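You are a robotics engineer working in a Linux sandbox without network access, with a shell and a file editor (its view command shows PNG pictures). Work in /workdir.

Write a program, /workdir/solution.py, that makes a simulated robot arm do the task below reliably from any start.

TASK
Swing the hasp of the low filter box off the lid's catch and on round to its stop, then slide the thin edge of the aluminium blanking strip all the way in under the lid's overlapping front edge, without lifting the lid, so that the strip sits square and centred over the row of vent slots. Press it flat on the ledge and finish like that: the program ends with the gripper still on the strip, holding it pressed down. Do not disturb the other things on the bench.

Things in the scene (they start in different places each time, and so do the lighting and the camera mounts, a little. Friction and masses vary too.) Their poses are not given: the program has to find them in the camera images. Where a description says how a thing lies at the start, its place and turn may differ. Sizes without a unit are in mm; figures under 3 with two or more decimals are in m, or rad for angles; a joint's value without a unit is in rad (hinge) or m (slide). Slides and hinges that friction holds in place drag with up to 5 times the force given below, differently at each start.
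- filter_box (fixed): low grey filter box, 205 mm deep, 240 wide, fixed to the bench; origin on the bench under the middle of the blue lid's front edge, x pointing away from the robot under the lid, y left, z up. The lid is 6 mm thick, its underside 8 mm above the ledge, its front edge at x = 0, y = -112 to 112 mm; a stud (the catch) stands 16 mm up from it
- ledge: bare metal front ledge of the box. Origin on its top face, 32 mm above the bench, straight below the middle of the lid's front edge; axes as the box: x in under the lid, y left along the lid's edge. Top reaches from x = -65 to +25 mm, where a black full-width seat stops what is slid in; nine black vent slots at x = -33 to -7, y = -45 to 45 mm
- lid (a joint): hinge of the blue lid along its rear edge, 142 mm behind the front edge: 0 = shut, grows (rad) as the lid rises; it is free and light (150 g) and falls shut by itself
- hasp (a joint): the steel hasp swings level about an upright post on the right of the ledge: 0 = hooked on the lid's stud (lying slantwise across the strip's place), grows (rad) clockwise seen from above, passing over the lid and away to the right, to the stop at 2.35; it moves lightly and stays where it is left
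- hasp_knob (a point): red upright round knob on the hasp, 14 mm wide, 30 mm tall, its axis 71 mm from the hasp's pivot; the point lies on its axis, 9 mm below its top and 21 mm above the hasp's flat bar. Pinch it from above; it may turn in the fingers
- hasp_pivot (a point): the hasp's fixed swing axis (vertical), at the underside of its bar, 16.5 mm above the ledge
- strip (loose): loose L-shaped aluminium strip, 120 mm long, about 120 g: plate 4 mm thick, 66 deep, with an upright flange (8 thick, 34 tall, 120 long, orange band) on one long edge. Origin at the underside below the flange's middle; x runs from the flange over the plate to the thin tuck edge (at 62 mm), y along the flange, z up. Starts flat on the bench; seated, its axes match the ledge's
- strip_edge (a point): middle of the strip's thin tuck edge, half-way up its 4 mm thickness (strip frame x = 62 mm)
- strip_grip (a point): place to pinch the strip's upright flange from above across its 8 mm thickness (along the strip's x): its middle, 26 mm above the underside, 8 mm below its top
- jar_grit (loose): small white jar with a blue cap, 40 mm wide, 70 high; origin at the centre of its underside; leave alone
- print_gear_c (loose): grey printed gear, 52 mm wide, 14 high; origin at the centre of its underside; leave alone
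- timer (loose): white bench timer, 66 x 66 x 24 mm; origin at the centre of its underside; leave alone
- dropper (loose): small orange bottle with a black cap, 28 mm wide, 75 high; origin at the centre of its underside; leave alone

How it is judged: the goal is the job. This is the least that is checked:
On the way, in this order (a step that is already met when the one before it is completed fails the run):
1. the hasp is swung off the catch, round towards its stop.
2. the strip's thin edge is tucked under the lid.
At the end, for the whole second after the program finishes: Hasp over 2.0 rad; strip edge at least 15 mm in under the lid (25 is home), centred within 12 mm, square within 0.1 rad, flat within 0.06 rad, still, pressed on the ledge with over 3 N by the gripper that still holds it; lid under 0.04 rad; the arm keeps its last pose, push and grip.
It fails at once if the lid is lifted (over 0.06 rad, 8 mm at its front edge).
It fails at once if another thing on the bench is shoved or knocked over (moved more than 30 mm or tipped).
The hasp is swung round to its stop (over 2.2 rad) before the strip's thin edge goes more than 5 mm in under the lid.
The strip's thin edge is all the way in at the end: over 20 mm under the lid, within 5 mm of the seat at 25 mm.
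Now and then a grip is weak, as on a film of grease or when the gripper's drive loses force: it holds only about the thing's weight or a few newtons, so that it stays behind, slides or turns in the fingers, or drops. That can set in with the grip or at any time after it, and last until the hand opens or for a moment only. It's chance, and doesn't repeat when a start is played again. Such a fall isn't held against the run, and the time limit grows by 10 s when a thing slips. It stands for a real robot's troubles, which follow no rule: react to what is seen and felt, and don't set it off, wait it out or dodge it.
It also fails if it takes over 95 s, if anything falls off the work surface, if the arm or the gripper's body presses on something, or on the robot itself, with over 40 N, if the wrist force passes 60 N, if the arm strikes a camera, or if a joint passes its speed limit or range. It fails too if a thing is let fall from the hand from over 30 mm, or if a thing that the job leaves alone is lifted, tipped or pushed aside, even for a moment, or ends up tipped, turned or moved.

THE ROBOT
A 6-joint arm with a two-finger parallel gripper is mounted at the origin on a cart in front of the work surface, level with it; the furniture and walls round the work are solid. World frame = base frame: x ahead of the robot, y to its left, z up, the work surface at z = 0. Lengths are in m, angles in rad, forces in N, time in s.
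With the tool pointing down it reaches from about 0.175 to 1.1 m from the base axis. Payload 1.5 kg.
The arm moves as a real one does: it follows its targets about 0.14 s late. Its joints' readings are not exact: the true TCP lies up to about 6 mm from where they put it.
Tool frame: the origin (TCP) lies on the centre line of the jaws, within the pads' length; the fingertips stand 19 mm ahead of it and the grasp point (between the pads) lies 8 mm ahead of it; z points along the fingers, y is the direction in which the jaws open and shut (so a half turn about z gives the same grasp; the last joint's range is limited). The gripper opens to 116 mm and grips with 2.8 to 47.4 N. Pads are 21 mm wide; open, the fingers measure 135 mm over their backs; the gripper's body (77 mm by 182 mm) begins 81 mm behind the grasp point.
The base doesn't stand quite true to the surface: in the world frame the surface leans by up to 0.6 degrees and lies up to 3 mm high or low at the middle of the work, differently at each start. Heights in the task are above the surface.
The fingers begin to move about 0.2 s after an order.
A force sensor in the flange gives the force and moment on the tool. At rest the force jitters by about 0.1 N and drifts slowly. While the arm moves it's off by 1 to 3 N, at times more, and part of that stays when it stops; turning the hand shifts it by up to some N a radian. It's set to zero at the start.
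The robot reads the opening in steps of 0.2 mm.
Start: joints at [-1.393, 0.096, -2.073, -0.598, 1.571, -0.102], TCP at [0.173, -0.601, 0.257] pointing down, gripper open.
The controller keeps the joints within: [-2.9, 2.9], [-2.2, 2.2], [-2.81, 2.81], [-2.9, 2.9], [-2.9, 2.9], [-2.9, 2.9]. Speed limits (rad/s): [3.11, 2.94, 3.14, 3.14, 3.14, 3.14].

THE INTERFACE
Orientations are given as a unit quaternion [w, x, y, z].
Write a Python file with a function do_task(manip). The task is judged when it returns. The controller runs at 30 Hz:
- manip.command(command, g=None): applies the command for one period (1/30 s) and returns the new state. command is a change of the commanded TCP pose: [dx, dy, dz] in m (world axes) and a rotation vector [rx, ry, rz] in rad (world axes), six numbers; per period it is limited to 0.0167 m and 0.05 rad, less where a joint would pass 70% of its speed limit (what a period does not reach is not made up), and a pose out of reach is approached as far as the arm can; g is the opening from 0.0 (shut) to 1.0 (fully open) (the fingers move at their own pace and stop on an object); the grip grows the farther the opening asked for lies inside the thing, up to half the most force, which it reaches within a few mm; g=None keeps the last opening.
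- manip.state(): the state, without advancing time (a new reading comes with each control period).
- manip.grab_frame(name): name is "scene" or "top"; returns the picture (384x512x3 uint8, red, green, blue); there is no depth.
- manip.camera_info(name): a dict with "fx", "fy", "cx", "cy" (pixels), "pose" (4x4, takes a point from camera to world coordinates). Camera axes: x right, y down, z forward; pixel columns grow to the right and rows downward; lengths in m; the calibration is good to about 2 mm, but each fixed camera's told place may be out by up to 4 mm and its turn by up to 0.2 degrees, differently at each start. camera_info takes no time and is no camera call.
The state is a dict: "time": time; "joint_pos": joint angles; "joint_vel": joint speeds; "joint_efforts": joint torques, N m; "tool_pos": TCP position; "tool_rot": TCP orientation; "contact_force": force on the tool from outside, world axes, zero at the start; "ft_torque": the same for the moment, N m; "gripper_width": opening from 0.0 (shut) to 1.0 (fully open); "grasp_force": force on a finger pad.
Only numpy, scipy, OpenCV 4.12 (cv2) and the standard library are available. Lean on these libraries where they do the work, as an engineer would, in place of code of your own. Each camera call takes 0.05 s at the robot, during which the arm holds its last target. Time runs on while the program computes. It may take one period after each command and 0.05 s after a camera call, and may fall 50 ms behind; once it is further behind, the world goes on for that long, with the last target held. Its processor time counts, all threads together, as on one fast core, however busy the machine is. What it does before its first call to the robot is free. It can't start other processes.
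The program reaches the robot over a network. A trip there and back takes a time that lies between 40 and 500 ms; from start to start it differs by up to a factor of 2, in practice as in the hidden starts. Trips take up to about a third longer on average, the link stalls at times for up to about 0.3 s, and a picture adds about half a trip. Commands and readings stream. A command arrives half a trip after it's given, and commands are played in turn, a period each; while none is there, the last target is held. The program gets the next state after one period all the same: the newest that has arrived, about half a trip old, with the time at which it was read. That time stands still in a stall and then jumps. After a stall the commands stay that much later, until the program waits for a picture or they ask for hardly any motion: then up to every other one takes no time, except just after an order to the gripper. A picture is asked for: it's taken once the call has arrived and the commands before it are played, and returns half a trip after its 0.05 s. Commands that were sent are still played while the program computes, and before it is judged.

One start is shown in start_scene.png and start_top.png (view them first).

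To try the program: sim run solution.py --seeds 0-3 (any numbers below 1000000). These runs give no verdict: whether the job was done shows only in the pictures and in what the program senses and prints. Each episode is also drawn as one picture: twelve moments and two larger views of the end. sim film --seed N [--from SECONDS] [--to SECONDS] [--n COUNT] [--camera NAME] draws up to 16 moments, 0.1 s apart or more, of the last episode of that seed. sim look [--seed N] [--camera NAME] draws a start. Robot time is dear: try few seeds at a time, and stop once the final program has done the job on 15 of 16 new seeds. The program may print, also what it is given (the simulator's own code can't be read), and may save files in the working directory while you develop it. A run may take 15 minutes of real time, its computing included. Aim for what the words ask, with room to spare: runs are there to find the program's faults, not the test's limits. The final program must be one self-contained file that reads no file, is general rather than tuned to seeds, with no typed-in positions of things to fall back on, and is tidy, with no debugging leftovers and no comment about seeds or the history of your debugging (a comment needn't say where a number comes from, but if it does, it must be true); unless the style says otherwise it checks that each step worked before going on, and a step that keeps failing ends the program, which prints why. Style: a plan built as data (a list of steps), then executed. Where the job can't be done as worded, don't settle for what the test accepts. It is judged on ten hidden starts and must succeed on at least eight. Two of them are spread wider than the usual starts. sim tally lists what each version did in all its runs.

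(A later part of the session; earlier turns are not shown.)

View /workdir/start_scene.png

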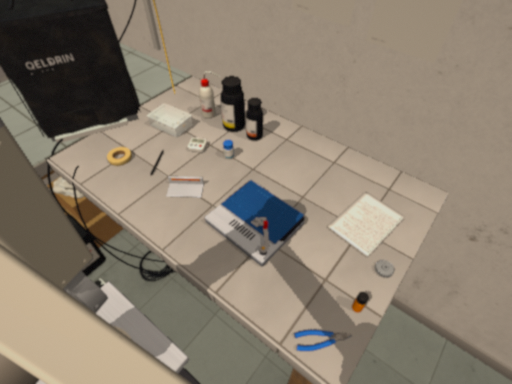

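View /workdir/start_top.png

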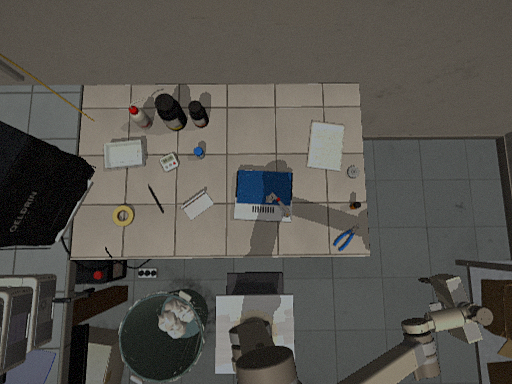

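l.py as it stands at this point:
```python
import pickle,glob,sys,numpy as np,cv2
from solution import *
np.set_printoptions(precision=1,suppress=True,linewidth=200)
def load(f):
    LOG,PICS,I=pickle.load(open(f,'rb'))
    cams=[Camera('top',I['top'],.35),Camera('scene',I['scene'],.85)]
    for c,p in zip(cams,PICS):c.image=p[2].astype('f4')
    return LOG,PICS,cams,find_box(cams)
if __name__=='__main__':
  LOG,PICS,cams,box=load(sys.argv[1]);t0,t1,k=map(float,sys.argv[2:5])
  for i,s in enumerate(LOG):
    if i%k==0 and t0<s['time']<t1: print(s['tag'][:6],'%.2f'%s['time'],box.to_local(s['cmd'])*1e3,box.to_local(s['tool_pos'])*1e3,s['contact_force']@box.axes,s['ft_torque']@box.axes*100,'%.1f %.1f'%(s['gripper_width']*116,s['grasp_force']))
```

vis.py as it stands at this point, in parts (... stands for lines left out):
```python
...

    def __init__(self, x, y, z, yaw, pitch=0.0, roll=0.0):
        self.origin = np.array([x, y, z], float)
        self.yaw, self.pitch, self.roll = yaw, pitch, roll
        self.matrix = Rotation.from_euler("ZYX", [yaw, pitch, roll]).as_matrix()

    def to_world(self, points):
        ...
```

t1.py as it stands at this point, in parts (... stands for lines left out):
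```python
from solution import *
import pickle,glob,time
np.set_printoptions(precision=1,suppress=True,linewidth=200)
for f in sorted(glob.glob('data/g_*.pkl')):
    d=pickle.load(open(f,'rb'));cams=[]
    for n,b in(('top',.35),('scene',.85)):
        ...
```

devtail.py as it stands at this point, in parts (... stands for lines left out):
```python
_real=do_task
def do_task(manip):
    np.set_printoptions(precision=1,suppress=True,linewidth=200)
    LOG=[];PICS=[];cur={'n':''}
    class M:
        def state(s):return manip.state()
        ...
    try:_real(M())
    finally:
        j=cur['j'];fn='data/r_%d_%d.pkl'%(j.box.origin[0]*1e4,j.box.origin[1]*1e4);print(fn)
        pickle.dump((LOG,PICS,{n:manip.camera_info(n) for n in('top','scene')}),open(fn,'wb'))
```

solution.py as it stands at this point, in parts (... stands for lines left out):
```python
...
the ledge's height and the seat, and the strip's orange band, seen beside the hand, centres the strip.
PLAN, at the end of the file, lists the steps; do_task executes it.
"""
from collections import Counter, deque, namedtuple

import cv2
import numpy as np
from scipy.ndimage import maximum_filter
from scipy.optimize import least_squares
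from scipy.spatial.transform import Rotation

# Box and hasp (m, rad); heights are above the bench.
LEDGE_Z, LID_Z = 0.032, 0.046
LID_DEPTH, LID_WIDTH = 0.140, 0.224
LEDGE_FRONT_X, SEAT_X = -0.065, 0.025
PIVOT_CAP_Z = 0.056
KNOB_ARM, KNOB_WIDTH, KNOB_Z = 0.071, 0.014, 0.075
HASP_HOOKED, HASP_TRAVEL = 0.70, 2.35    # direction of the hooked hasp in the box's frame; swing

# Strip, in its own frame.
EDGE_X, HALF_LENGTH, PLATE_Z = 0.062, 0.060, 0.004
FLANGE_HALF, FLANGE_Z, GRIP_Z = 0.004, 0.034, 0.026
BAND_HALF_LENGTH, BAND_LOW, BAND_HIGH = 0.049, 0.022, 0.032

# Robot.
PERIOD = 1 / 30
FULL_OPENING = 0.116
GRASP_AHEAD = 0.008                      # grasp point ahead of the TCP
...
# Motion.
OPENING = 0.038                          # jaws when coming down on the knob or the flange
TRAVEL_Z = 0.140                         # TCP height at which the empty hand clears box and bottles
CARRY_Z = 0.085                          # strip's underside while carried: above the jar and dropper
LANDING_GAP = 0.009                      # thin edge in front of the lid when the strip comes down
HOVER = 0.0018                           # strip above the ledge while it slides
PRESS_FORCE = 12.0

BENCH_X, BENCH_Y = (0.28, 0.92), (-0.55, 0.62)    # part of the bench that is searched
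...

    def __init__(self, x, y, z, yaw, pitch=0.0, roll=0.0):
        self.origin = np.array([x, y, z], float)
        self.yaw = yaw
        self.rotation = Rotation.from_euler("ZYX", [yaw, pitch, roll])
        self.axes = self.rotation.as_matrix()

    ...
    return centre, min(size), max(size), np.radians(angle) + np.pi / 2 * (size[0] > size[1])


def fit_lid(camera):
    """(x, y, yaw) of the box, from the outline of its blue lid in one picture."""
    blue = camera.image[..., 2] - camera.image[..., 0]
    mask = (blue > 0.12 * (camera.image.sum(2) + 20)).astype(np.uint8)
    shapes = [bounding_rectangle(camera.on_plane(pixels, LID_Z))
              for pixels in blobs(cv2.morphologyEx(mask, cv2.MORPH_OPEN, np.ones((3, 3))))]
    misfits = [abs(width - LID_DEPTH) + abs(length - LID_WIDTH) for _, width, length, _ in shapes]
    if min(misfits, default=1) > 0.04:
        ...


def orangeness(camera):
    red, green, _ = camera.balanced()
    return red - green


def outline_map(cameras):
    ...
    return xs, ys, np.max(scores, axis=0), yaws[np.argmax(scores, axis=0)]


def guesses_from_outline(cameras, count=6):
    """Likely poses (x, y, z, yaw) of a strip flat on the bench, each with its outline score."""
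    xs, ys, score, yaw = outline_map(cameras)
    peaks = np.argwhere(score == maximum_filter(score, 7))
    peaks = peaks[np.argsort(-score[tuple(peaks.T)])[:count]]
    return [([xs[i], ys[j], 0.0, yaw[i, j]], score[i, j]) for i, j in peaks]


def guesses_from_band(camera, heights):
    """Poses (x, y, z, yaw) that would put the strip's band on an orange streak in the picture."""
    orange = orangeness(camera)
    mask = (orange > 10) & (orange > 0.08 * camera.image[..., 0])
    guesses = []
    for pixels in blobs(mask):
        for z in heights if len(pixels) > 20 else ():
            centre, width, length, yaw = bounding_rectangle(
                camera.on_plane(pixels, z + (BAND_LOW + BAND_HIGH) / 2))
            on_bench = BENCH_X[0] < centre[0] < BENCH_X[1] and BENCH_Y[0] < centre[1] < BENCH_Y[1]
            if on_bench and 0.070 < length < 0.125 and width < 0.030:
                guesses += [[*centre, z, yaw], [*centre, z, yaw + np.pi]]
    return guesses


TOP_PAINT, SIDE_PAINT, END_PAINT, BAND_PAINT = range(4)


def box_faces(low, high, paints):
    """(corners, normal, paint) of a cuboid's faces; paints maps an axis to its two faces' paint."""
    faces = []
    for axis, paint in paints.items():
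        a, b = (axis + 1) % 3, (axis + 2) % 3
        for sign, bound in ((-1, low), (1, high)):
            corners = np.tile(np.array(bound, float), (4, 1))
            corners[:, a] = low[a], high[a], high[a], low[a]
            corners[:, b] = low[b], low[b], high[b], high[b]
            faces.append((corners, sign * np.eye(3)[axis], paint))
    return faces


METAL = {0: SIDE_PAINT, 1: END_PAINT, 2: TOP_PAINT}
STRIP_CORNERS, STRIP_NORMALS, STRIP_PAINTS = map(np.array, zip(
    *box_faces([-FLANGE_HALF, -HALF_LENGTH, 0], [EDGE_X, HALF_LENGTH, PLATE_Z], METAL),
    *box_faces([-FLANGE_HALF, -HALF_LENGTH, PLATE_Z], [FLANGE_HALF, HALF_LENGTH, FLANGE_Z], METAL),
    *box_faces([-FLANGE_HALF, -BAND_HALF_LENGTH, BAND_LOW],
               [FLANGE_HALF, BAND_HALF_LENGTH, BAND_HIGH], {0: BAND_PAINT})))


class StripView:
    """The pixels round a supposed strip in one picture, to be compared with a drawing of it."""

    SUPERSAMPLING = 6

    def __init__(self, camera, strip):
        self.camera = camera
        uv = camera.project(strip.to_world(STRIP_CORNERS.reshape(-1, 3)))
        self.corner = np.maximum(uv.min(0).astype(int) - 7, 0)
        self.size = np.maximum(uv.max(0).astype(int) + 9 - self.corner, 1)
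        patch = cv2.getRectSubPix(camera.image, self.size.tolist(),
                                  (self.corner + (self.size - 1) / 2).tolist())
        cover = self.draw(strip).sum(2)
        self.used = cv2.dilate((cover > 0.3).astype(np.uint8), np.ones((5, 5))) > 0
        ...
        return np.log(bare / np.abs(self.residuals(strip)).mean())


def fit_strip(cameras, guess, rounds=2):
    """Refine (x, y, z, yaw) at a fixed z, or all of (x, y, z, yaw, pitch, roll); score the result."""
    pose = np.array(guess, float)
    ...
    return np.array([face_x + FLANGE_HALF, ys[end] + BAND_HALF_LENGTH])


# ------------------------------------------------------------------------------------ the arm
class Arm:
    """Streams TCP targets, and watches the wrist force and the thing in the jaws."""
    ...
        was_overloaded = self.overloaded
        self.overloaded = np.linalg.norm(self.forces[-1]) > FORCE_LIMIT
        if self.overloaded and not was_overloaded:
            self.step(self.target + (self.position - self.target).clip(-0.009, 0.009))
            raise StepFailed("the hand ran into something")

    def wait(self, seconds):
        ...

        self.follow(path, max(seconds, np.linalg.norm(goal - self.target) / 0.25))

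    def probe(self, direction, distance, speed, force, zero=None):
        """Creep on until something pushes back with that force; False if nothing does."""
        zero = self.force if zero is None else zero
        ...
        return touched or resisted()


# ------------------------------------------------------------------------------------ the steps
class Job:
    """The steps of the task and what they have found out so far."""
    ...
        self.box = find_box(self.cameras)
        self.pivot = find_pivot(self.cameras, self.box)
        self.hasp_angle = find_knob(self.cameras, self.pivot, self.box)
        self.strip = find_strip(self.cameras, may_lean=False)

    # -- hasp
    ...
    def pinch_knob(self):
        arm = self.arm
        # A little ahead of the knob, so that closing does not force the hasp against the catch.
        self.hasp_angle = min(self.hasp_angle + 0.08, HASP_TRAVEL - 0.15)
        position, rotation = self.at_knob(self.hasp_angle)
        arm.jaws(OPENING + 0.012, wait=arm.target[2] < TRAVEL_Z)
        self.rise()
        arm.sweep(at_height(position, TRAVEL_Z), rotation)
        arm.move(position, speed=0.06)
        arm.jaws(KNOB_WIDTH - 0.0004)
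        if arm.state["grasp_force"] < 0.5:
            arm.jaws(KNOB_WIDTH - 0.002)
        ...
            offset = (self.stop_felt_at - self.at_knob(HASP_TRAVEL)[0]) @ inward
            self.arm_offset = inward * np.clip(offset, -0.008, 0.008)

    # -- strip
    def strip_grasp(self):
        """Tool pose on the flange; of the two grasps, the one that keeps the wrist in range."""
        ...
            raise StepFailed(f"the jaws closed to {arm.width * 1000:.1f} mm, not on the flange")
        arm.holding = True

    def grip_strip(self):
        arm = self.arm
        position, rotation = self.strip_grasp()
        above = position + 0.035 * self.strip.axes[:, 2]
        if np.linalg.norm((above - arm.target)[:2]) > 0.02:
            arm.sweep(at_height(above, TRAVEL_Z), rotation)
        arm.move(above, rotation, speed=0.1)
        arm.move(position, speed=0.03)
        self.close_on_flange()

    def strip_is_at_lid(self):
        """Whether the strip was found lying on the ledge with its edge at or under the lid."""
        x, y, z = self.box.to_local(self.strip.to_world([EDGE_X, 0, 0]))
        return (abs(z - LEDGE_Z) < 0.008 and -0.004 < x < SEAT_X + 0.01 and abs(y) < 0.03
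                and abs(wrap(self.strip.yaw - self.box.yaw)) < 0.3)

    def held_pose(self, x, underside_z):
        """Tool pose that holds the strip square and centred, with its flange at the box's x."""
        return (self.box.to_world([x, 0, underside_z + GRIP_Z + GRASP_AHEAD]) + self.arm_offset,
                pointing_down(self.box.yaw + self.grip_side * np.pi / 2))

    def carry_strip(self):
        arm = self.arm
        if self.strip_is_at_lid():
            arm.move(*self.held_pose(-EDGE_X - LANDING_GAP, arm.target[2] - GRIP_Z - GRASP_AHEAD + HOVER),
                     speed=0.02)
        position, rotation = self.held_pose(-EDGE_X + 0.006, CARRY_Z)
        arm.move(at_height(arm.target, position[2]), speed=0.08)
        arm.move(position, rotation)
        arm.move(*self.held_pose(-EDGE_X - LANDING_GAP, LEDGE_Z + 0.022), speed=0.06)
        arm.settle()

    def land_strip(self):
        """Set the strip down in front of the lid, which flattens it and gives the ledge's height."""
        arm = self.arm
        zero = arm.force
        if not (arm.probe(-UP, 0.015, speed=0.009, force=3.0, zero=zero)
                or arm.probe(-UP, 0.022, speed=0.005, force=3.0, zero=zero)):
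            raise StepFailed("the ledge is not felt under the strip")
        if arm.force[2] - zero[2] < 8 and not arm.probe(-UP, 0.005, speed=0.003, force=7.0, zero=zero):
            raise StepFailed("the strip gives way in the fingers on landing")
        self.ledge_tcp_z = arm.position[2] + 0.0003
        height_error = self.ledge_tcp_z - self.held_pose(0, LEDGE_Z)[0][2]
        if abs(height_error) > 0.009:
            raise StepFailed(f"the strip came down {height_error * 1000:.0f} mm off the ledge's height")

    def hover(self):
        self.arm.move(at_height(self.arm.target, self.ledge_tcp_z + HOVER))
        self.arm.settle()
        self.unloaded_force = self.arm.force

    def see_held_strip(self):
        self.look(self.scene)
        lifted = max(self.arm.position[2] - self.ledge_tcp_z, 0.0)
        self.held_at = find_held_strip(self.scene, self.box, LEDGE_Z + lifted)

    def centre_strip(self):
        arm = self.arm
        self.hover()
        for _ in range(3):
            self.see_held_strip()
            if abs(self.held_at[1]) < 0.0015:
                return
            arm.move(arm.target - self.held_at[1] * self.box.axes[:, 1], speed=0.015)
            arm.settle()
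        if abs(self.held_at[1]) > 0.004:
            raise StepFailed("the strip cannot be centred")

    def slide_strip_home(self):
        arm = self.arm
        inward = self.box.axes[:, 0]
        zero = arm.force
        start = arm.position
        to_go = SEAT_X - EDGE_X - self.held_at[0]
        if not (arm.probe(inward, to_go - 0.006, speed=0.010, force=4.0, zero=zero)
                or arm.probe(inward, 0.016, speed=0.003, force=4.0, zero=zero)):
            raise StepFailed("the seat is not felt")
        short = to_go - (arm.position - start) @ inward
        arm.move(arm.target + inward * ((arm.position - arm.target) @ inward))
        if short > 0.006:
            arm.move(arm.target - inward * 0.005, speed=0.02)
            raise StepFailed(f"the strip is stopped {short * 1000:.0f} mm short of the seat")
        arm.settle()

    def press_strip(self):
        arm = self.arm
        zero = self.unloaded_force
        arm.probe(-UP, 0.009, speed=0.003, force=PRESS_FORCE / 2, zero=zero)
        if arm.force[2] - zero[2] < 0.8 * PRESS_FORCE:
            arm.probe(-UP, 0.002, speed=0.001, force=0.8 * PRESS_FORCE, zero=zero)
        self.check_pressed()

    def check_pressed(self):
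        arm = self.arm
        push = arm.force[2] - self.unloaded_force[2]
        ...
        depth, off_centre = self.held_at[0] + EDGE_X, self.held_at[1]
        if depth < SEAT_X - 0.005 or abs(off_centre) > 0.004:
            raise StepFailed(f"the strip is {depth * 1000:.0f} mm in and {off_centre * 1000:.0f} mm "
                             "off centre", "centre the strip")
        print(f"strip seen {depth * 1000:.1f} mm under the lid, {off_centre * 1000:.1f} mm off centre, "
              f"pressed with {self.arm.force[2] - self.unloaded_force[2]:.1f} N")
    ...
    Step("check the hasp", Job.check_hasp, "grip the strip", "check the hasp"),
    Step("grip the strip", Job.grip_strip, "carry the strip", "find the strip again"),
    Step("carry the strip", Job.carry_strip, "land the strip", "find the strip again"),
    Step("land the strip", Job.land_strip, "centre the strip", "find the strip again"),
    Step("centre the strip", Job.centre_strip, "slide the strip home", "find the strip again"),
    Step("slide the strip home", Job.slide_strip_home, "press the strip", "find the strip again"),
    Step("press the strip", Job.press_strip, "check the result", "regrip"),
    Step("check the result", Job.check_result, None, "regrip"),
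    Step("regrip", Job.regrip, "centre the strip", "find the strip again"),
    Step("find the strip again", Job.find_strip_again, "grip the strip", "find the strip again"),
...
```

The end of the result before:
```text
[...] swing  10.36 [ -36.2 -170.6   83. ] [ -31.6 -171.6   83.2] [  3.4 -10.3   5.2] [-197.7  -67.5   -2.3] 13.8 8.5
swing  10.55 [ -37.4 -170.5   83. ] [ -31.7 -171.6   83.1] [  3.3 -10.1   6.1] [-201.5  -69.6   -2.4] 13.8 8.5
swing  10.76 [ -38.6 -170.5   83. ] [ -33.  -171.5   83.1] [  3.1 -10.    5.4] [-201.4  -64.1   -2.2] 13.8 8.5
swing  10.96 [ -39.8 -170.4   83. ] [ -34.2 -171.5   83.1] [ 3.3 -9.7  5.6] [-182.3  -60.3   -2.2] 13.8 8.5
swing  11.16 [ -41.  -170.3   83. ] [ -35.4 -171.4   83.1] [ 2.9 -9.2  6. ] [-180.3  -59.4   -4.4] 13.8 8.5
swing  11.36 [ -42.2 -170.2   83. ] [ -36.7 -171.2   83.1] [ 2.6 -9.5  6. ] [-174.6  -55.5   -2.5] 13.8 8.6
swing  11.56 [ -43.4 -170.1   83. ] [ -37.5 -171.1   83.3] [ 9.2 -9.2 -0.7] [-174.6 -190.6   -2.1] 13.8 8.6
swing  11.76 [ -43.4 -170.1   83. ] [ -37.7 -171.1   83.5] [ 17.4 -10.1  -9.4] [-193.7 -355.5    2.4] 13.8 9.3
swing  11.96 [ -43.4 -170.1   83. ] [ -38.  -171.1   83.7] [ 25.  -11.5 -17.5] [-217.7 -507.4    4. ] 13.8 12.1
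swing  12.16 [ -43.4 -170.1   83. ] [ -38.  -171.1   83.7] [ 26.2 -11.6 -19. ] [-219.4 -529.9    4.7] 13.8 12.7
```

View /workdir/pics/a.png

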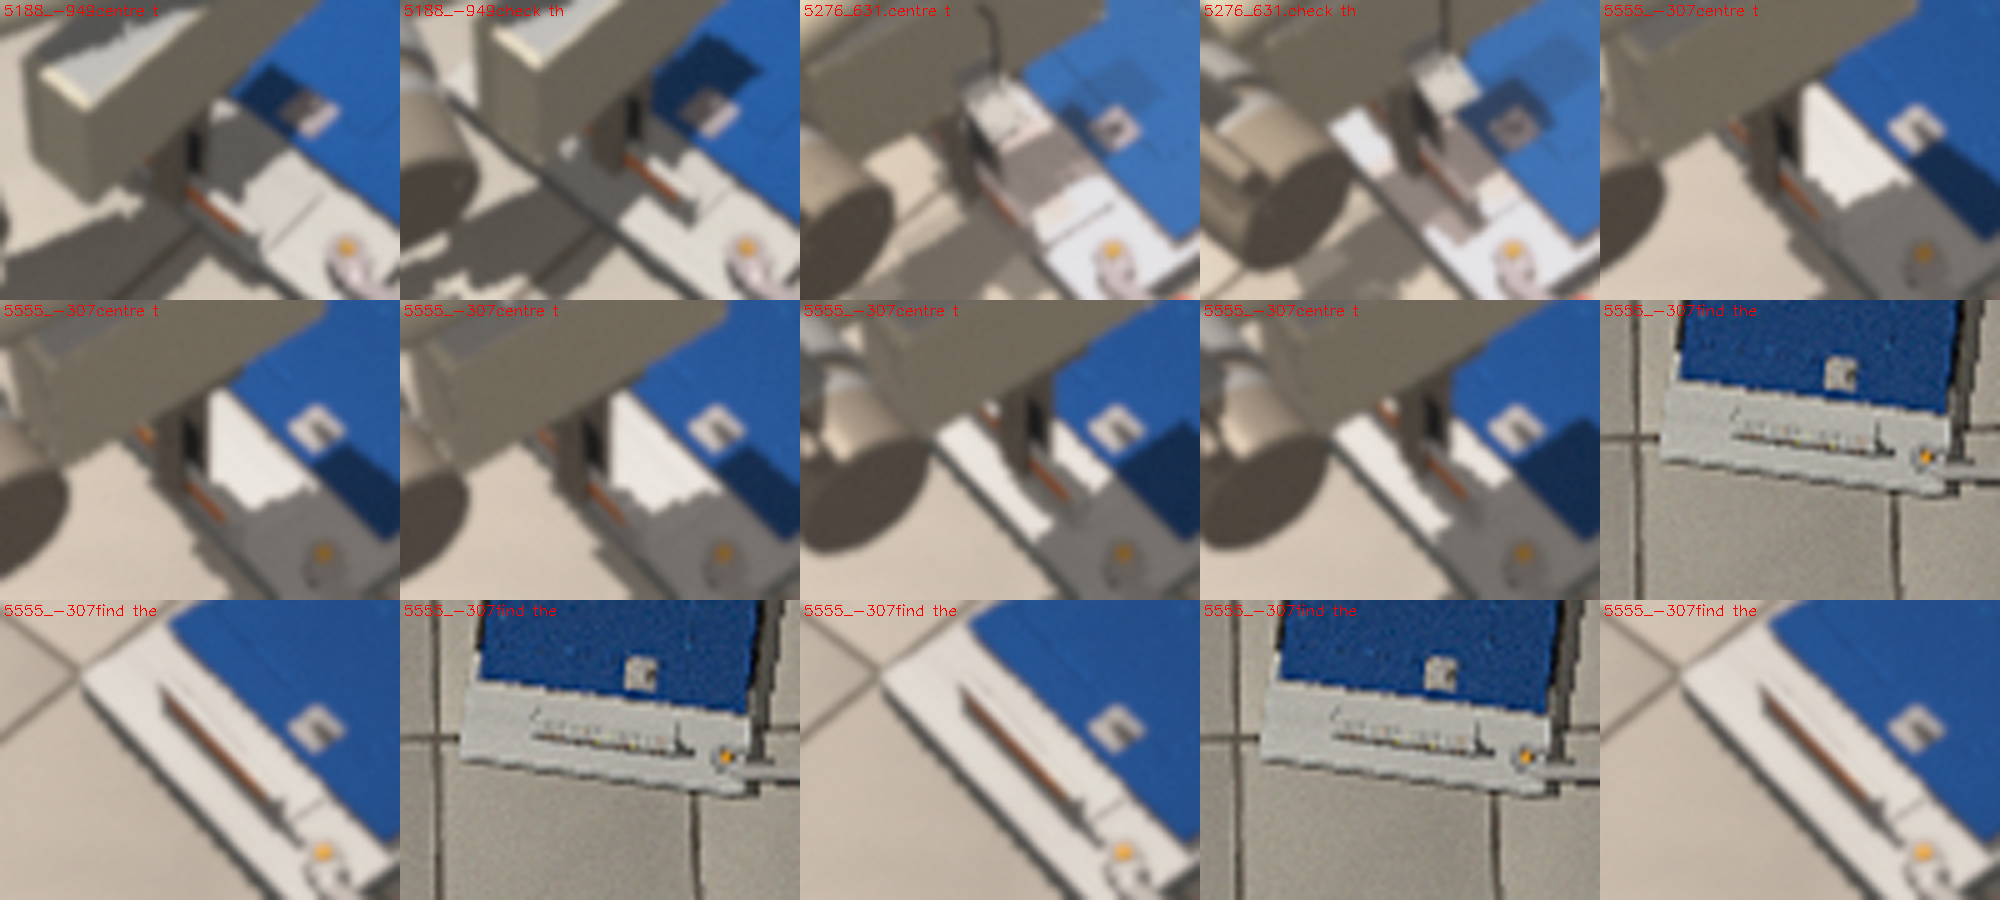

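```bash
cd /workdir; ls -la data/r_*; sim film --seed 5 --from 31 --to 54 --n 12
```

View /workdir/pics/film_19_5.png

```text
-rw-r--r-- 1 agent agent 4290380 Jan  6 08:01 data/r_5188_-949.pkl
-rw-r--r-- 1 agent agent 4193580 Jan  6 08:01 data/r_5276_631.pkl
-rw-r--r-- 1 agent agent 9940352 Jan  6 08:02 data/r_5555_-307.pkl
picture: /workdir/pics/part_0_5.png
```

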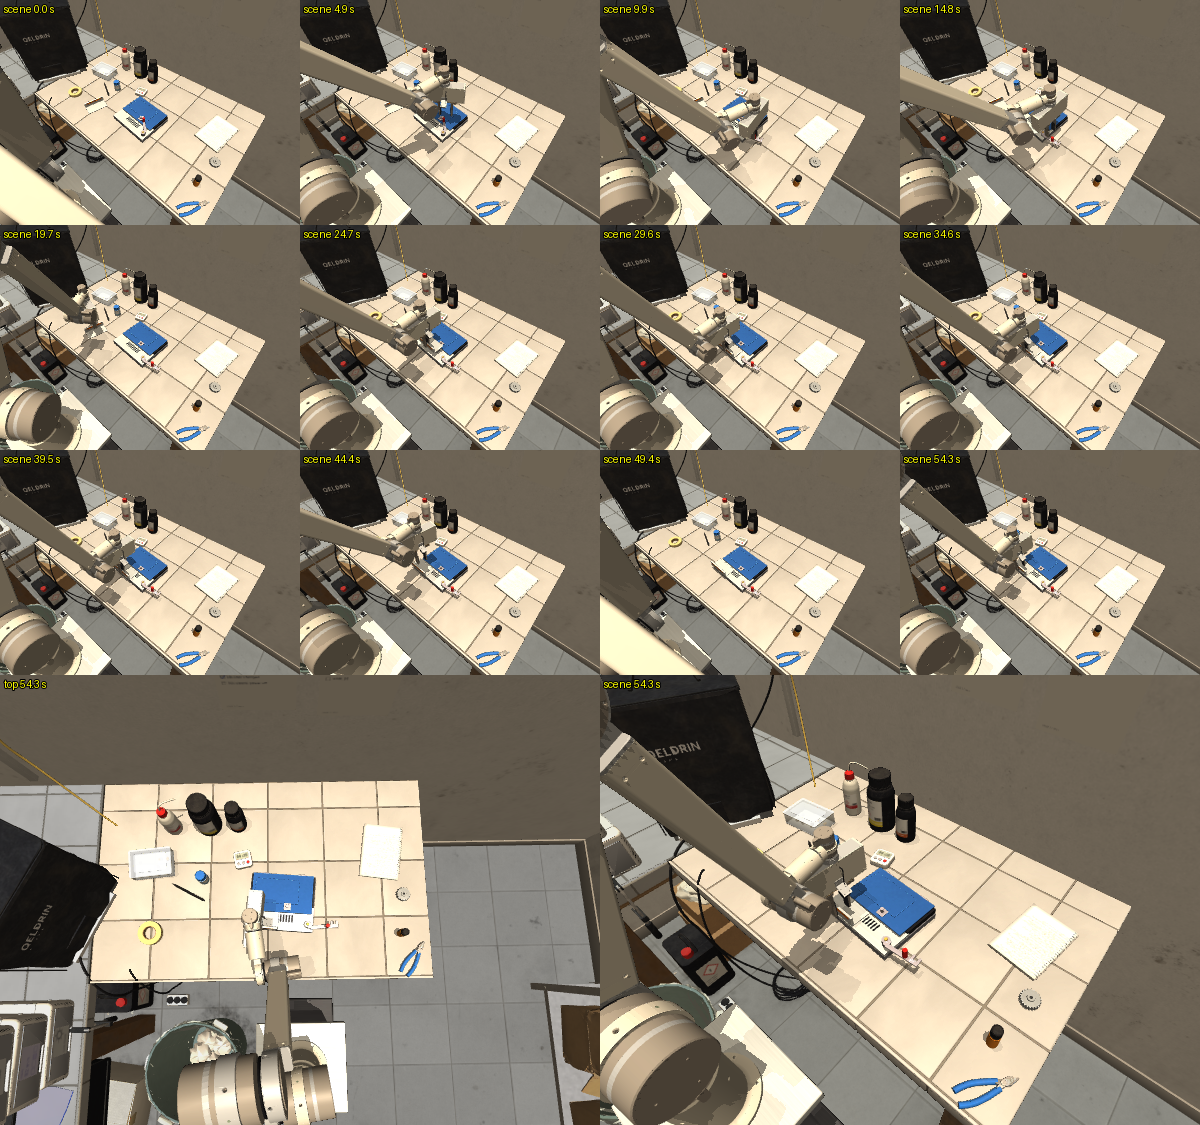

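```bash
cd /workdir; cat > ed.py <<'E'
import re
s=open('solution.py').read()
def rep(a,b):
    global s
    assert s.count(a)==1,(s.count(a),a); s=s.replace(a,b)
def between(a,b,new):
    global s
    i=s.index(a);j=s.index(b,i) if b else len(s);s=s[:i]+new+s[j:]
E
cat > e1.py <<'E'
exec(open('ed.py').read())
rep("import least_squares","import least_squares, linprog")
rep("LEDGE_FRONT_X, SEAT_X = -0.065, 0.025","LEDGE_FRONT_X, SEAT_X, BOX_WIDTH = -0.065, 0.025, 0.240")
rep("HASP_HOOKED, HASP_TRAVEL = 0.70,","HASP_HOOKED, HASP_TRAVEL = 0.76,")
rep("0.049, 0.022, 0.032\n","0.049, 0.022, 0.032\nBAND_Z = (BAND_LOW + BAND_HIGH) / 2\nBALANCE_X = 0.015                        # centre of mass\n")
rep("CARRY_Z = 0.085 ","CARRY_Z = 0.090 ")
rep("PRESS_FORCE = 12.0","SEAT_RELIEF = 0.0015                     # pressing down moves the hand forward by about this much\nPRESS_FORCE = 10.0")
rep('''    red, green, _ = camera.balanced()
    return red - green
''','''    red, green, _ = camera.balanced()
    return (red - green) / (red + green + 40)
''')
between("def guesses_from_outline","TOP_PAINT, SIDE",'''def guesses_from_outline(cameras, count=6):
    """Likely frames of a strip flat on the bench, each with its outline's score."""
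    xs, ys, score, yaw = outline_map(cameras)
    peaks = np.argwhere(score == maximum_filter(score, 7))
    peaks = peaks[np.argsort(-score[tuple(peaks.T)])[:count]]
    return [(Frame(xs[i], ys[j], 0.0, yaw[i, j]), score[i, j]) for i, j in peaks]


def band_streaks(camera):
    """The two end pixels of each orange streak on the bench that has the band's shape."""
    streaks = []
    for pixels in blobs(orangeness(camera) > 0.05):
        centre, width, length, across = bounding_rectangle(camera.on_plane(pixels, BAND_Z))
        on_bench = BENCH_X[0] < centre[0] < BENCH_X[1] and BENCH_Y[0] < centre[1] < BENCH_Y[1]
        if on_bench and 0.078 < length < 0.125 and width < 0.027:
            along = length / 2 * heading(across + np.pi / 2)
            streaks.append(camera.project(at_height(centre, BAND_Z) + np.array([along, -along])))
    return streaks


def rest_pose(strip, box, top):
    """The frame that a strip takes when lowered on to the bench and the box."""
    underside = grid(np.linspace(-FLANGE_HALF, EDGE_X, 12), np.linspace(-1, 1, 13) * HALF_LENGTH, 0)
    points = strip.to_world(underside)
    x, y, _ = np.moveaxis(box.to_local(points), -1, 0)
    on_box = (LEDGE_FRONT_X < x) & (x < LID_DEPTH) & (np.abs(y) < BOX_WIDTH / 2)
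    # Where the blue lid can still be seen, the plate is under it and not on it.
    blue = top.sample(lid_mask(top).astype(np.float32), points * [1, 1, 0] + LID_Z * UP) > 0.5
    over_lid = on_box & (x > 0.003)
    on_lid = over_lid & (blue[over_lid].sum() < 0.5 * over_lid.sum())
    support = np.select([on_lid, on_box], [LID_Z, LEDGE_Z], 0.0).ravel()
    plane = np.c_[np.ones(support.size), underside.reshape(-1, 3)[:, :2]]
    z, slope_x, slope_y = linprog([1, BALANCE_X, 0], -plane, -support,
                                  bounds=[(None, None), (-0.7, 0.7), (-0.7, 0.7)]).x
    return Frame(*strip.origin[:2], z, strip.yaw, -np.arcsin(slope_x), np.arcsin(slope_y))


def guesses_from_band(cameras, box):
    """Frames of a strip at rest whose band would lie on an orange streak in the scene picture."""
    top, scene = cameras
    guesses = []
    for streak in band_streaks(scene):
        for ends, start_z in product((streak, streak[::-1]), (0.0, LEDGE_Z / 2, LEDGE_Z)):
            strip = Frame(0, 0, start_z, 0)
            for _ in range(4):
                face_x = FLANGE_HALF * np.sign(strip.to_local(scene.position)[0])
                band = strip.to_world([[face_x, y, BAND_Z] for y in (BAND_HALF_LENGTH, -BAND_HALF_LENGTH)])
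                left, right = (scene.on_plane(pixel, point[2]) for pixel, point in zip(ends, band))
                yaw = np.arctan2(*(left - right)[1::-1]) - np.pi / 2
                turned = Frame(0, 0, 0, yaw, strip.pitch, strip.roll)
                origin = (left + right) / 2 - turned.to_world([face_x, 0, BAND_Z])
                strip = rest_pose(Frame(*origin, yaw, strip.pitch, strip.roll), box, top)
            if all(np.linalg.norm(strip.origin - known.origin) > 0.005
                   or abs(wrap(strip.yaw - known.yaw)) > 1 for known in guesses):
                guesses.append(strip)
    return guesses


''')
rep("from collections import Counter, deque, namedtuple\n","from collections import Counter, deque, namedtuple\nfrom itertools import product\n")
rep("        self.yaw = yaw\n","        self.yaw, self.pitch, self.roll = yaw, pitch, roll\n")
rep('''def fit_lid(camera):''','''def lid_mask(camera):
    return camera.image[..., 2] - camera.image[..., 0] > 0.12 * (camera.image.sum(2) + 20)


def fit_lid(camera):''')
rep("    mask = (blue > 0.12 * (camera.image.sum(2) + 20)).astype(np.uint8)\n","    mask = cv2.morphologyEx(lid_mask(camera).astype(np.uint8), cv2.MORPH_OPEN, np.ones((3, 3)))\n")
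rep('''(camera.on_plane(pixels, LID_Z))
              for pixels in blobs(cv2.morphologyEx(mask, cv2.MORPH_OPEN, np.ones((3, 3))))]''','''(camera.on_plane(pixels, LID_Z)) for pixels in blobs(mask)]''')
between("def fit_strip","# ------------------------------------------------------------------------------------ the arm",'''def fit_strip(cameras, strip):
    """Refine a guess's x, y and yaw. Returns its score, which an orange band raises, and its frame."""
    steps = np.array([0.001, 0.001, 0.015])

    def placed(values):
        return Frame(*values[:2], strip.origin[2], values[2], strip.pitch, strip.roll)

    def residuals(values):
        moved = placed(values)
        return np.concatenate([view.residuals(moved) for view in views])

    def jacobian(values):
        base = residuals(values)
        return np.stack([residuals(values + step) - base for step in np.diag(steps)], 1) / steps

    views = [StripView(camera, strip) for camera in cameras]
    for _ in range(2):
        start = np.r_[strip.origin[:2], strip.yaw]
        strip = placed(least_squares(residuals, start, jacobian, (start - 8 * steps, start + 8 * steps),
                                     x_scale=steps, loss="soft_l1", f_scale=0.04, max_nfev=5, ftol=2e-3).x)
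        views = [StripView(camera, strip) for camera in cameras]
    gain = sum(view.gain(strip) for view in views)
    red, green, blue = views[-1].colours[BAND_PAINT]
    orange = np.clip(((red - max(green, blue)) / (abs(red) + 20) - 0.1) / 0.2, 0, 1)
    return gain + 2 * orange, strip


def find_strip(cameras, box):
    """The frame of the strip, which may lie on the bench or on or against the box."""
    fits = [fit_strip(cameras, guess) for guess in guesses_from_band(cameras, box)]
    for guess, outline in guesses_from_outline(cameras):
        if not rest_pose(guess, box, cameras[0]).origin[2] > LEDGE_Z / 2:
            score, strip = fit_strip(cameras, guess)
            fits.append((score + outline / 2 + (1.5 if fits and outline > -3 else 0) * 0, strip))
    score, strip = max(fits, key=lambda fit: fit[0], default=(0, None))
    if score < 1.0:
        raise StepFailed("the strip is not seen lying on its plate")
    return strip


def find_held_strip(camera, box, underside_z, expected_x):
    """(x, y) in the box's frame of a strip held square at the ledge, from its band's right end."""
    cell = 0.0005
    xs, ys = expected_x - FLANGE_HALF + np.arange(-0.022, 0.022, cell), np.arange(-0.090, 0.0, cell)
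    orange = camera.sample(orangeness(camera), box.to_world(grid(xs, ys, underside_z + BAND_Z)))
    # Only what is more orange than its surroundings on both sides can be the band.
    side = round(0.011 / cell)
    ridge = (orange[side:-side] - np.maximum(orange[:-2 * side], orange[2 * side:])).clip(0)
    across = ridge.mean(1)
    face_x = peak_centre(across, xs[side:-side])[0]
    along = ridge[np.abs(xs[side:-side] - face_x) < 0.002].mean(0)
    if along.max() < 0.04:
        raise StepFailed("the strip's band is not seen at the ledge")
    end = np.argmax(along > 0.45 * along.max())
    end = np.argmax(along > 0.5 * along[end:end + side].max())
    if not 0 < end < len(ys) - side:
        raise StepFailed("the end of the strip's band is not seen")
    return np.array([face_x + FLANGE_HALF, ys[end] + BAND_HALF_LENGTH])


''')
rep(" + (1.5 if fits and outline > -3 else 0) * 0","")
rep("if not rest_pose(guess, box, cameras[0]).origin[2] > LEDGE_Z / 2:","if rest_pose(guess, box, cameras[0]).origin[2] < LEDGE_Z / 2:")
rep('''            self.step(self.target + (self.position - self.target).clip(-0.009, 0.009))
''','''            relief = 0.003 * self.forces[-1] / np.linalg.norm(self.forces[-1])
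            self.step(self.target + (self.position - self.target).clip(-0.006, 0.006) + relief)
''')
between("    def probe(","# ------------------------------------------------------------------------------------ the steps",'''    def probe(self, direction, brisk, slow=0.0, speed=0.003, force=3.5, zero=None):
        """Feel along a direction, first briskly and then at the given speed, for the given distances.
        Returns the TCP reading at which something pushed back with that force, or None."""
        zero = self.force if zero is None else zero
        start = self.target
        slack = (self.target - self.position) @ direction

        def resisted():
            return (zero - self.forces[-1]) @ direction > force

        while not resisted() and (gone := (self.target - start) @ direction) < brisk + slow:
            # Readings come late, so the target may not run far ahead of them.
            lead = (self.target - self.position) @ direction - slack
            pace = 0.001 if lead > 0.004 else 0.010 if gone < brisk else speed
            self.step(self.target + direction * pace * PERIOD)
        contact = self.position if resisted() else None
        self.settle()
        return self.position if contact is None and resisted() else contact


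''')
rep("        self.strip = find_strip(self.cameras, may_lean=False)","        self.strip = find_strip(self.cameras, self.box)")
between("        arm.jaws(KNOB_WIDTH - 0.0004)","    # -- strip",'''        for squeeze in (0.0004, 0.0009, 0.002):
            arm.jaws(KNOB_WIDTH - squeeze)
            if arm.state["grasp_force"] > 0.5:
                break
        if arm.state["grasp_force"] < 0.5 or abs(arm.width - KNOB_WIDTH) > 0.003:
            raise StepFailed("the knob is not between the pads")

    def swing_hasp(self):
        arm = self.arm
        start, end = self.hasp_angle, HASP_TRAVEL - 0.08
        arm.follow(lambda t: self.at_knob(start + t * (end - start)), (end - start) / 0.65)
        arm.settle()
        onward = heading(self.box.yaw + HASP_HOOKED - HASP_TRAVEL - np.pi / 2)
        self.stop_felt_at = arm.probe(onward, 0.0, 0.024, speed=0.004, force=4.0)

    def leave_knob(self):
        self.arm.jaws(OPENING)
        self.rise()
        position, rotation = self.strip_grasp()
        self.arm.move(at_height(position, TRAVEL_Z), rotation, speed=0.25)

    def check_hasp(self):
        self.look(*self.cameras)
        self.hasp_angle = find_knob(self.cameras, self.pivot, self.box)
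        if self.hasp_angle < HASP_TRAVEL - 0.07:
            raise StepFailed(f"the hasp is only at {self.hasp_angle:.2f} rad", "pinch the knob")
        if self.stop_felt_at is not None:
            inward = self.box.axes[:, 0]
            offset = (self.stop_felt_at - self.at_knob(HASP_TRAVEL)[0]) @ inward
            self.arm_offset = inward * np.clip(offset, -0.008, 0.008)

''')
rep("        self.hasp_angle = min(self.hasp_angle + 0.08, HASP_TRAVEL - 0.15)","        self.hasp_angle = min(self.hasp_angle + 0.08, HASP_TRAVEL - 0.1)")
between("    def grip_strip","    def strip_is_at_lid",'''    def grip_strip(self):
        arm = self.arm
        position, rotation = self.strip_grasp()
        if self.strip_is_at_lid():
            # Closing is to draw the strip out a little, never to force it against the seat.
            position = position - 0.005 * self.box.axes[:, 0]
        down = -self.strip.axes[:, 2]
        above = position - 0.027 * down
        if np.linalg.norm((above - arm.target)[:2]) > 0.02:
            arm.sweep(at_height(above, TRAVEL_Z), rotation)
        arm.move(above, rotation, speed=0.08)
        arm.settle()
        if arm.probe(down, 0.027, force=6.0) is not None:
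            raise StepFailed("a finger came down on something")
        self.close_on_flange()

''')
rep("(abs(z - LEDGE_Z) < 0.008 and -0.004 < x < SEAT_X + 0.01 and abs(y) < 0.03","(abs(z - LEDGE_Z) < 0.004 and x > -0.004 and abs(y) < LID_WIDTH / 2")
between("    def carry_strip","    def hover",'''    def carry_strip(self):
        arm = self.arm
        if self.strip_is_at_lid():
            x = self.box.to_local(arm.target - self.arm_offset)[0]
            arm.move(arm.target + self.box.axes @ [-EDGE_X - LANDING_GAP - x, 0, HOVER], speed=0.025)
        position, rotation = self.held_pose(-EDGE_X + 0.006, CARRY_Z)
        arm.move(at_height(arm.target, position[2]), speed=0.08)
        arm.move(position, rotation)
        arm.move(*self.held_pose(-EDGE_X - LANDING_GAP, LEDGE_Z + 0.020), speed=0.06)
        arm.settle()
        self.ledge_tcp_z = self.held_pose(0, LEDGE_Z)[0][2]
        self.unloaded_force = arm.force

    def push(self):
        return self.arm.force[2] - self.unloaded_force[2]

    def land_strip(self):
        """Set the strip down on the ledge, which flattens it and gives the ledge's height."""
        arm = self.arm
        to_go = arm.target[2] - self.ledge_tcp_z
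        brisk = max(to_go - 0.005, 0.0)
        arm.probe(-UP, brisk, to_go + 0.011 - brisk, speed=0.004, zero=self.unloaded_force)
        self.top_up_push(0.7 * PRESS_FORCE, 0.005)
        height_error = arm.position[2] - self.ledge_tcp_z
        if self.push() < PRESS_FORCE / 2:
            raise StepFailed("the ledge is not felt under the strip")
        if abs(height_error) > 0.008:
            raise StepFailed(f"the strip came down {height_error * 1000:.0f} mm off the ledge's height")
        self.ledge_tcp_z = arm.position[2] + 0.0003

    def top_up_push(self, force, distance):
        if self.push() < force:
            self.arm.probe(-UP, 0.0, distance, speed=0.0015, force=force, zero=self.unloaded_force)

''')
between("    def see_held_strip","    def check_pressed",'''    def see_held_strip(self):
        self.look(self.scene)
        position = self.arm.position
        self.held_at = find_held_strip(self.scene, self.box, LEDGE_Z + position[2] - self.ledge_tcp_z,
                                       self.box.to_local(position - self.arm_offset)[0])

    def centre_strip(self):
        arm = self.arm
        self.hover()
        self.see_held_strip()
        for _ in range(3):
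            if abs(self.held_at[1]) < 0.0022:
                return
            arm.move(arm.target - np.clip(self.held_at[1], -0.015, 0.015) * self.box.axes[:, 1], speed=0.015)
            arm.settle()
            self.see_held_strip()
        if abs(self.held_at[1]) > 0.004:
            raise StepFailed("the strip cannot be centred")

    def slide_strip_home(self):
        arm = self.arm
        inward = self.box.axes[:, 0]
        start = arm.position
        to_go = SEAT_X - EDGE_X - self.held_at[0]
        contact = arm.probe(inward, max(to_go - 0.003, 0.0), 0.012, speed=0.0025)
        if contact is None:
            raise StepFailed("the seat is not felt")
        short = to_go - (contact - start) @ inward
        arm.move(arm.target + inward * ((contact - arm.target) @ inward - SEAT_RELIEF))
        arm.settle()
        if short > 0.005:
            raise StepFailed(f"the strip is stopped {short * 1000:.0f} mm short of the seat")

    def press_strip(self):
        self.top_up_push(0.5 * PRESS_FORCE, 0.008)
        self.check_pressed(0.4 * PRESS_FORCE)
        self.top_up_push(0.8 * PRESS_FORCE, 0.002)

''')
between("    def check_pressed",None,'''    def check_pressed(self, least):
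        if self.push() < least or self.arm.position[2] < self.ledge_tcp_z - 0.003:
            raise StepFailed(f"the strip gives way in the fingers, pressed with {self.push():.1f} N")

    def check_result(self):
        self.see_held_strip()
        self.arm.wait(0.2)
        self.check_pressed(0.65 * PRESS_FORCE)
        depth, off_centre = self.held_at[0] + EDGE_X, self.held_at[1]
        seen = f"{depth * 1000:.1f} mm under the lid and {off_centre * 1000:.1f} mm off centre"
        if depth < SEAT_X - 0.004 or abs(off_centre) > 0.004:
            raise StepFailed(f"the strip is {seen}", "centre the strip")
        print(f"done: the strip is {seen}, pressed with {self.push():.1f} N")

    # -- repairs
    def regrip(self):
        """Let go of the strip where it rests on the ledge and take a fresh grip there."""
        arm = self.arm
        arm.jaws(0.024)
        position = at_height(arm.position, self.ledge_tcp_z)
        if self.box.to_local(position - self.arm_offset)[0] > -EDGE_X:
            position -= 0.004 * self.box.axes[:, 0]
        arm.move(position, speed=0.02)
        arm.settle()
        self.close_on_flange()

    def clear_view(self):
        self.arm.jaws(OPENING)
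        self.rise()
        self.arm.sweep(*self.arm.home)

    def find_strip_again(self):
        """Let go and look for the strip wherever it has come to lie."""
        self.clear_view()
        self.look(*self.cameras)
        self.strip = find_strip(self.cameras, self.box)


# ------------------------------------------------------------------------------------ the plan
# After a step's first, second, ... failure the plan goes on at its first, second, ... repair, unless
# the failure names a better place. When a step has no repair left, the program ends.
Step = namedtuple("Step", "name action then repairs")

FIND, REGRIP = "find the strip again", "regrip"
PLAN = [
    Step("survey", Job.survey, "pinch the knob", ["survey"] * 2),
    Step("pinch the knob", Job.pinch_knob, "swing the hasp", ["leave the knob"] * 2),
    Step("swing the hasp", Job.swing_hasp, "leave the knob", ["leave the knob"] * 2),
    Step("leave the knob", Job.leave_knob, "check the hasp", ["leave the knob"]),
    Step("check the hasp", Job.check_hasp, "grip the strip", ["clear the view"] * 3),
    Step("grip the strip", Job.grip_strip, "carry the strip", [FIND] * 2),
    Step("carry the strip", Job.carry_strip, "land the strip", [FIND] * 3),
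    Step("land the strip", Job.land_strip, "centre the strip", [REGRIP, REGRIP, FIND]),
    Step("centre the strip", Job.centre_strip, "slide the strip home", [REGRIP, FIND]),
    Step("slide the strip home", Job.slide_strip_home, "press the strip", [REGRIP, FIND]),
    Step("press the strip", Job.press_strip, "check the result", [REGRIP] * 3),
    Step("check the result", Job.check_result, None, [REGRIP] * 3),
    Step("clear the view", Job.clear_view, "check the hasp", []),
    Step(REGRIP, Job.regrip, "land the strip", [FIND] * 2),
    Step(FIND, Job.find_strip_again, "grip the strip", [FIND] * 2),
]


def do_task(manip):
    job = Job(manip)
    steps = {step.name: step for step in PLAN}
    failures = Counter()
    name = PLAN[0].name
    while name:
        step = steps[name]
        try:
            step.action(job)
            name = step.then
        except StepFailed as failure:
            print(f"{job.arm.state['time']:.1f} s: '{name}' failed: {failure}")
            if failures[name] == len(step.repairs):
                print(f"giving up: '{name}' keeps failing")
                return
            name = failure.resume_at or step.repairs[failures[name]]
            failures[step.name] += 1
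''')
open('solution.py','w').write(s)
E
python3 e1.py
sed -i "s/^    LOG=\[\];PICS=\[\];cur={'n':''}/&;INFO={n:manip.camera_info(n) for n in('top','scene')}/; s/(LOG,PICS,{n:manip.camera_info(n) for n in('top','scene')})/(LOG,PICS,INFO)/" devtail.py
cat > t1.py <<'E'
from l import *
import time
def rep(cams,box):
    t=time.time();S=find_strip(cams,box);t=time.time()-t
    sc=sorted([round(fit_strip(cams,g)[0]+o/2,2) for g,o in guesses_from_outline(cams)])[::-1]
    print('%.2f'%t,S.origin*1e3,box.to_local(S.origin)*1e3,np.degrees([S.yaw,S.pitch,S.roll]),np.array([fit_strip(cams,g)[0] for g in guesses_from_band(cams,box)]),np.array(sc[:3]))
for f in sorted(glob.glob('data/g_*.pkl')):
    d=pickle.load(open(f,'rb'));cams=[]
    for n,b in(('top',.35),('scene',.85)):
        c=Camera(n,d[n+'_info'],b);c.image=d[n][0].astype('f4');cams.append(c)
    rep(cams,find_box(cams))
for f in sorted(glob.glob('data/r_*.pkl')):
    LOG,PICS,cams,box=load(f);print(f)
    for tag,n,im,k in PICS:
        cams[n=='scene'].image=im.astype('f4')
        if n=='scene' and tag.startswith('find'):rep(cams,box)
        if n=='scene' and tag in('centre the strip','check the result'):
            p=box.to_local(LOG[k]['tool_pos']);print(tag,p*1e3,find_held_strip(cams[1],box,LEDGE_Z+(.0025 if tag[1]=='e' else 0),p[0]-.003)*1e3)
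E
OMP_NUM_THREADS=1 python3 t1.py
```

```text
0.75 [586.5 370.3  -0. ] [ 96.2 399.4   0. ] [-86.5   0.   -0. ] [3.7 4.5] [ 3.   0.4 -0.2]
0.68 [554.7 244.5  -0. ] [-55.9 348.8   0. ] [31.3  0.  -0. ] [5.2 3.6] [4.  0.1 0.1]
0.64 [544.  416.6  -0. ] [-43.3 351.2   0. ] [-94.2   0.   -0. ] [3.4 4.8] [3.5 1.1 0.6]
0.62 [576.  299.6  -0. ] [ 71.4 392.2   0. ] [74.9  0.  -0. ] [4.9 3.8] [ 3.3 -0.1 -0.3]
0.73 [495.7 373.7  -0. ] [-76.7 304.4   0. ] [-106.9    0.    -0. ] [3.6 4.8] [ 3.5  1.1 -0.1]
0.69 [643.8 263.7  -0. ] [ 37.9 305.    0. ] [-251.7    0.    -0. ] [4.8 2.8] [3.5 0.2 0.2]
0.65 [507.  420.8  -0. ] [  9.4 556.8   0. ] [-139.8    0.    -0. ] [3.3 4.8] [3.5 1.2 0.3]
0.68 [546.  314.3  -0. ] [-32.8 391.9   0. ] [68.9  0.  -0. ] [5.3 4.1] [4.1 0.1 0. ]
0.65 [528.2 311.9  -0. ] [ 65.5 280.8   0. ] [86.  0. -0.] [5.4 4. ] [4.  0.9 0.6]
0.60 [579.5 409.3  -0. ] [ 91.7 383.3   0. ] [-146.8    0.    -0. ] [3.7 5.1] [ 4.   1.5 -0.2]
0.59 [563.8 289.6  -0. ] [-54.8 342.1   0. ] [-136.8    0.    -0. ] [3.3 4.8] [3.6 1.3 0.2]
0.53 [451.4 205.2   0. ] [-110.3  135.5    0. ] [111.9   0.    0. ] [] [ 4.  -0.7 -0.7]
0.51 [419.5 209.7   0. ] [-142.6  141.3    0. ] [320.6   0.    0. ] [] [2.9 1.3 0.6]
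0.70 [604.8 268.7  -0. ] [ 10.4 327.5   0. ] [-262.2    0.    -0. ] [5.4 3.8] [4.4 1.  0.7]
data/r_5188_-949.pkl
centre the strip [-66.4  -0.1  65.6] [-70.2   0.5]
check the result [-33.5  -0.2  63.4] [-38.1  -0.5]
data/r_5276_631.pkl
centre the strip [-63.   -0.5  69.2] [-69.9   0.5]
check the result [-30.9  -0.5  66.3] [-37.9   0.5]
data/r_5555_-307.pkl
centre the strip [-65.4  -0.2  65.8] [-68.5   5.5]
centre the strip [-64.5  -5.9  66.3] [-67.7   2. ]
centre the strip [-65.2  -8.   66.1] [-68.2   0.5]
centre the strip [-34.   -8.4  65.7] [-38.  -2.]
centre the strip [-33.7  -6.4  66. ] [-37.9  -0.5]
0.64 [517.6 -23.5  32. ] [-38.6   0.8  32. ] [-189.7    0.    -0. ] [2.2 1.9] [0.3 0.2 0.1]
0.65 [517.6 -23.5  32. ] [-38.6   0.8  32. ] [-189.6    0.    -0. ] [2.2 1.9] [0.3 0.2 0.1]
0.65 [517.6 -23.4  32. ] [-38.7   0.9  32. ] [-189.6    0.    -0. ] [2.2 1.9] [0.3 0.3 0.2]
```

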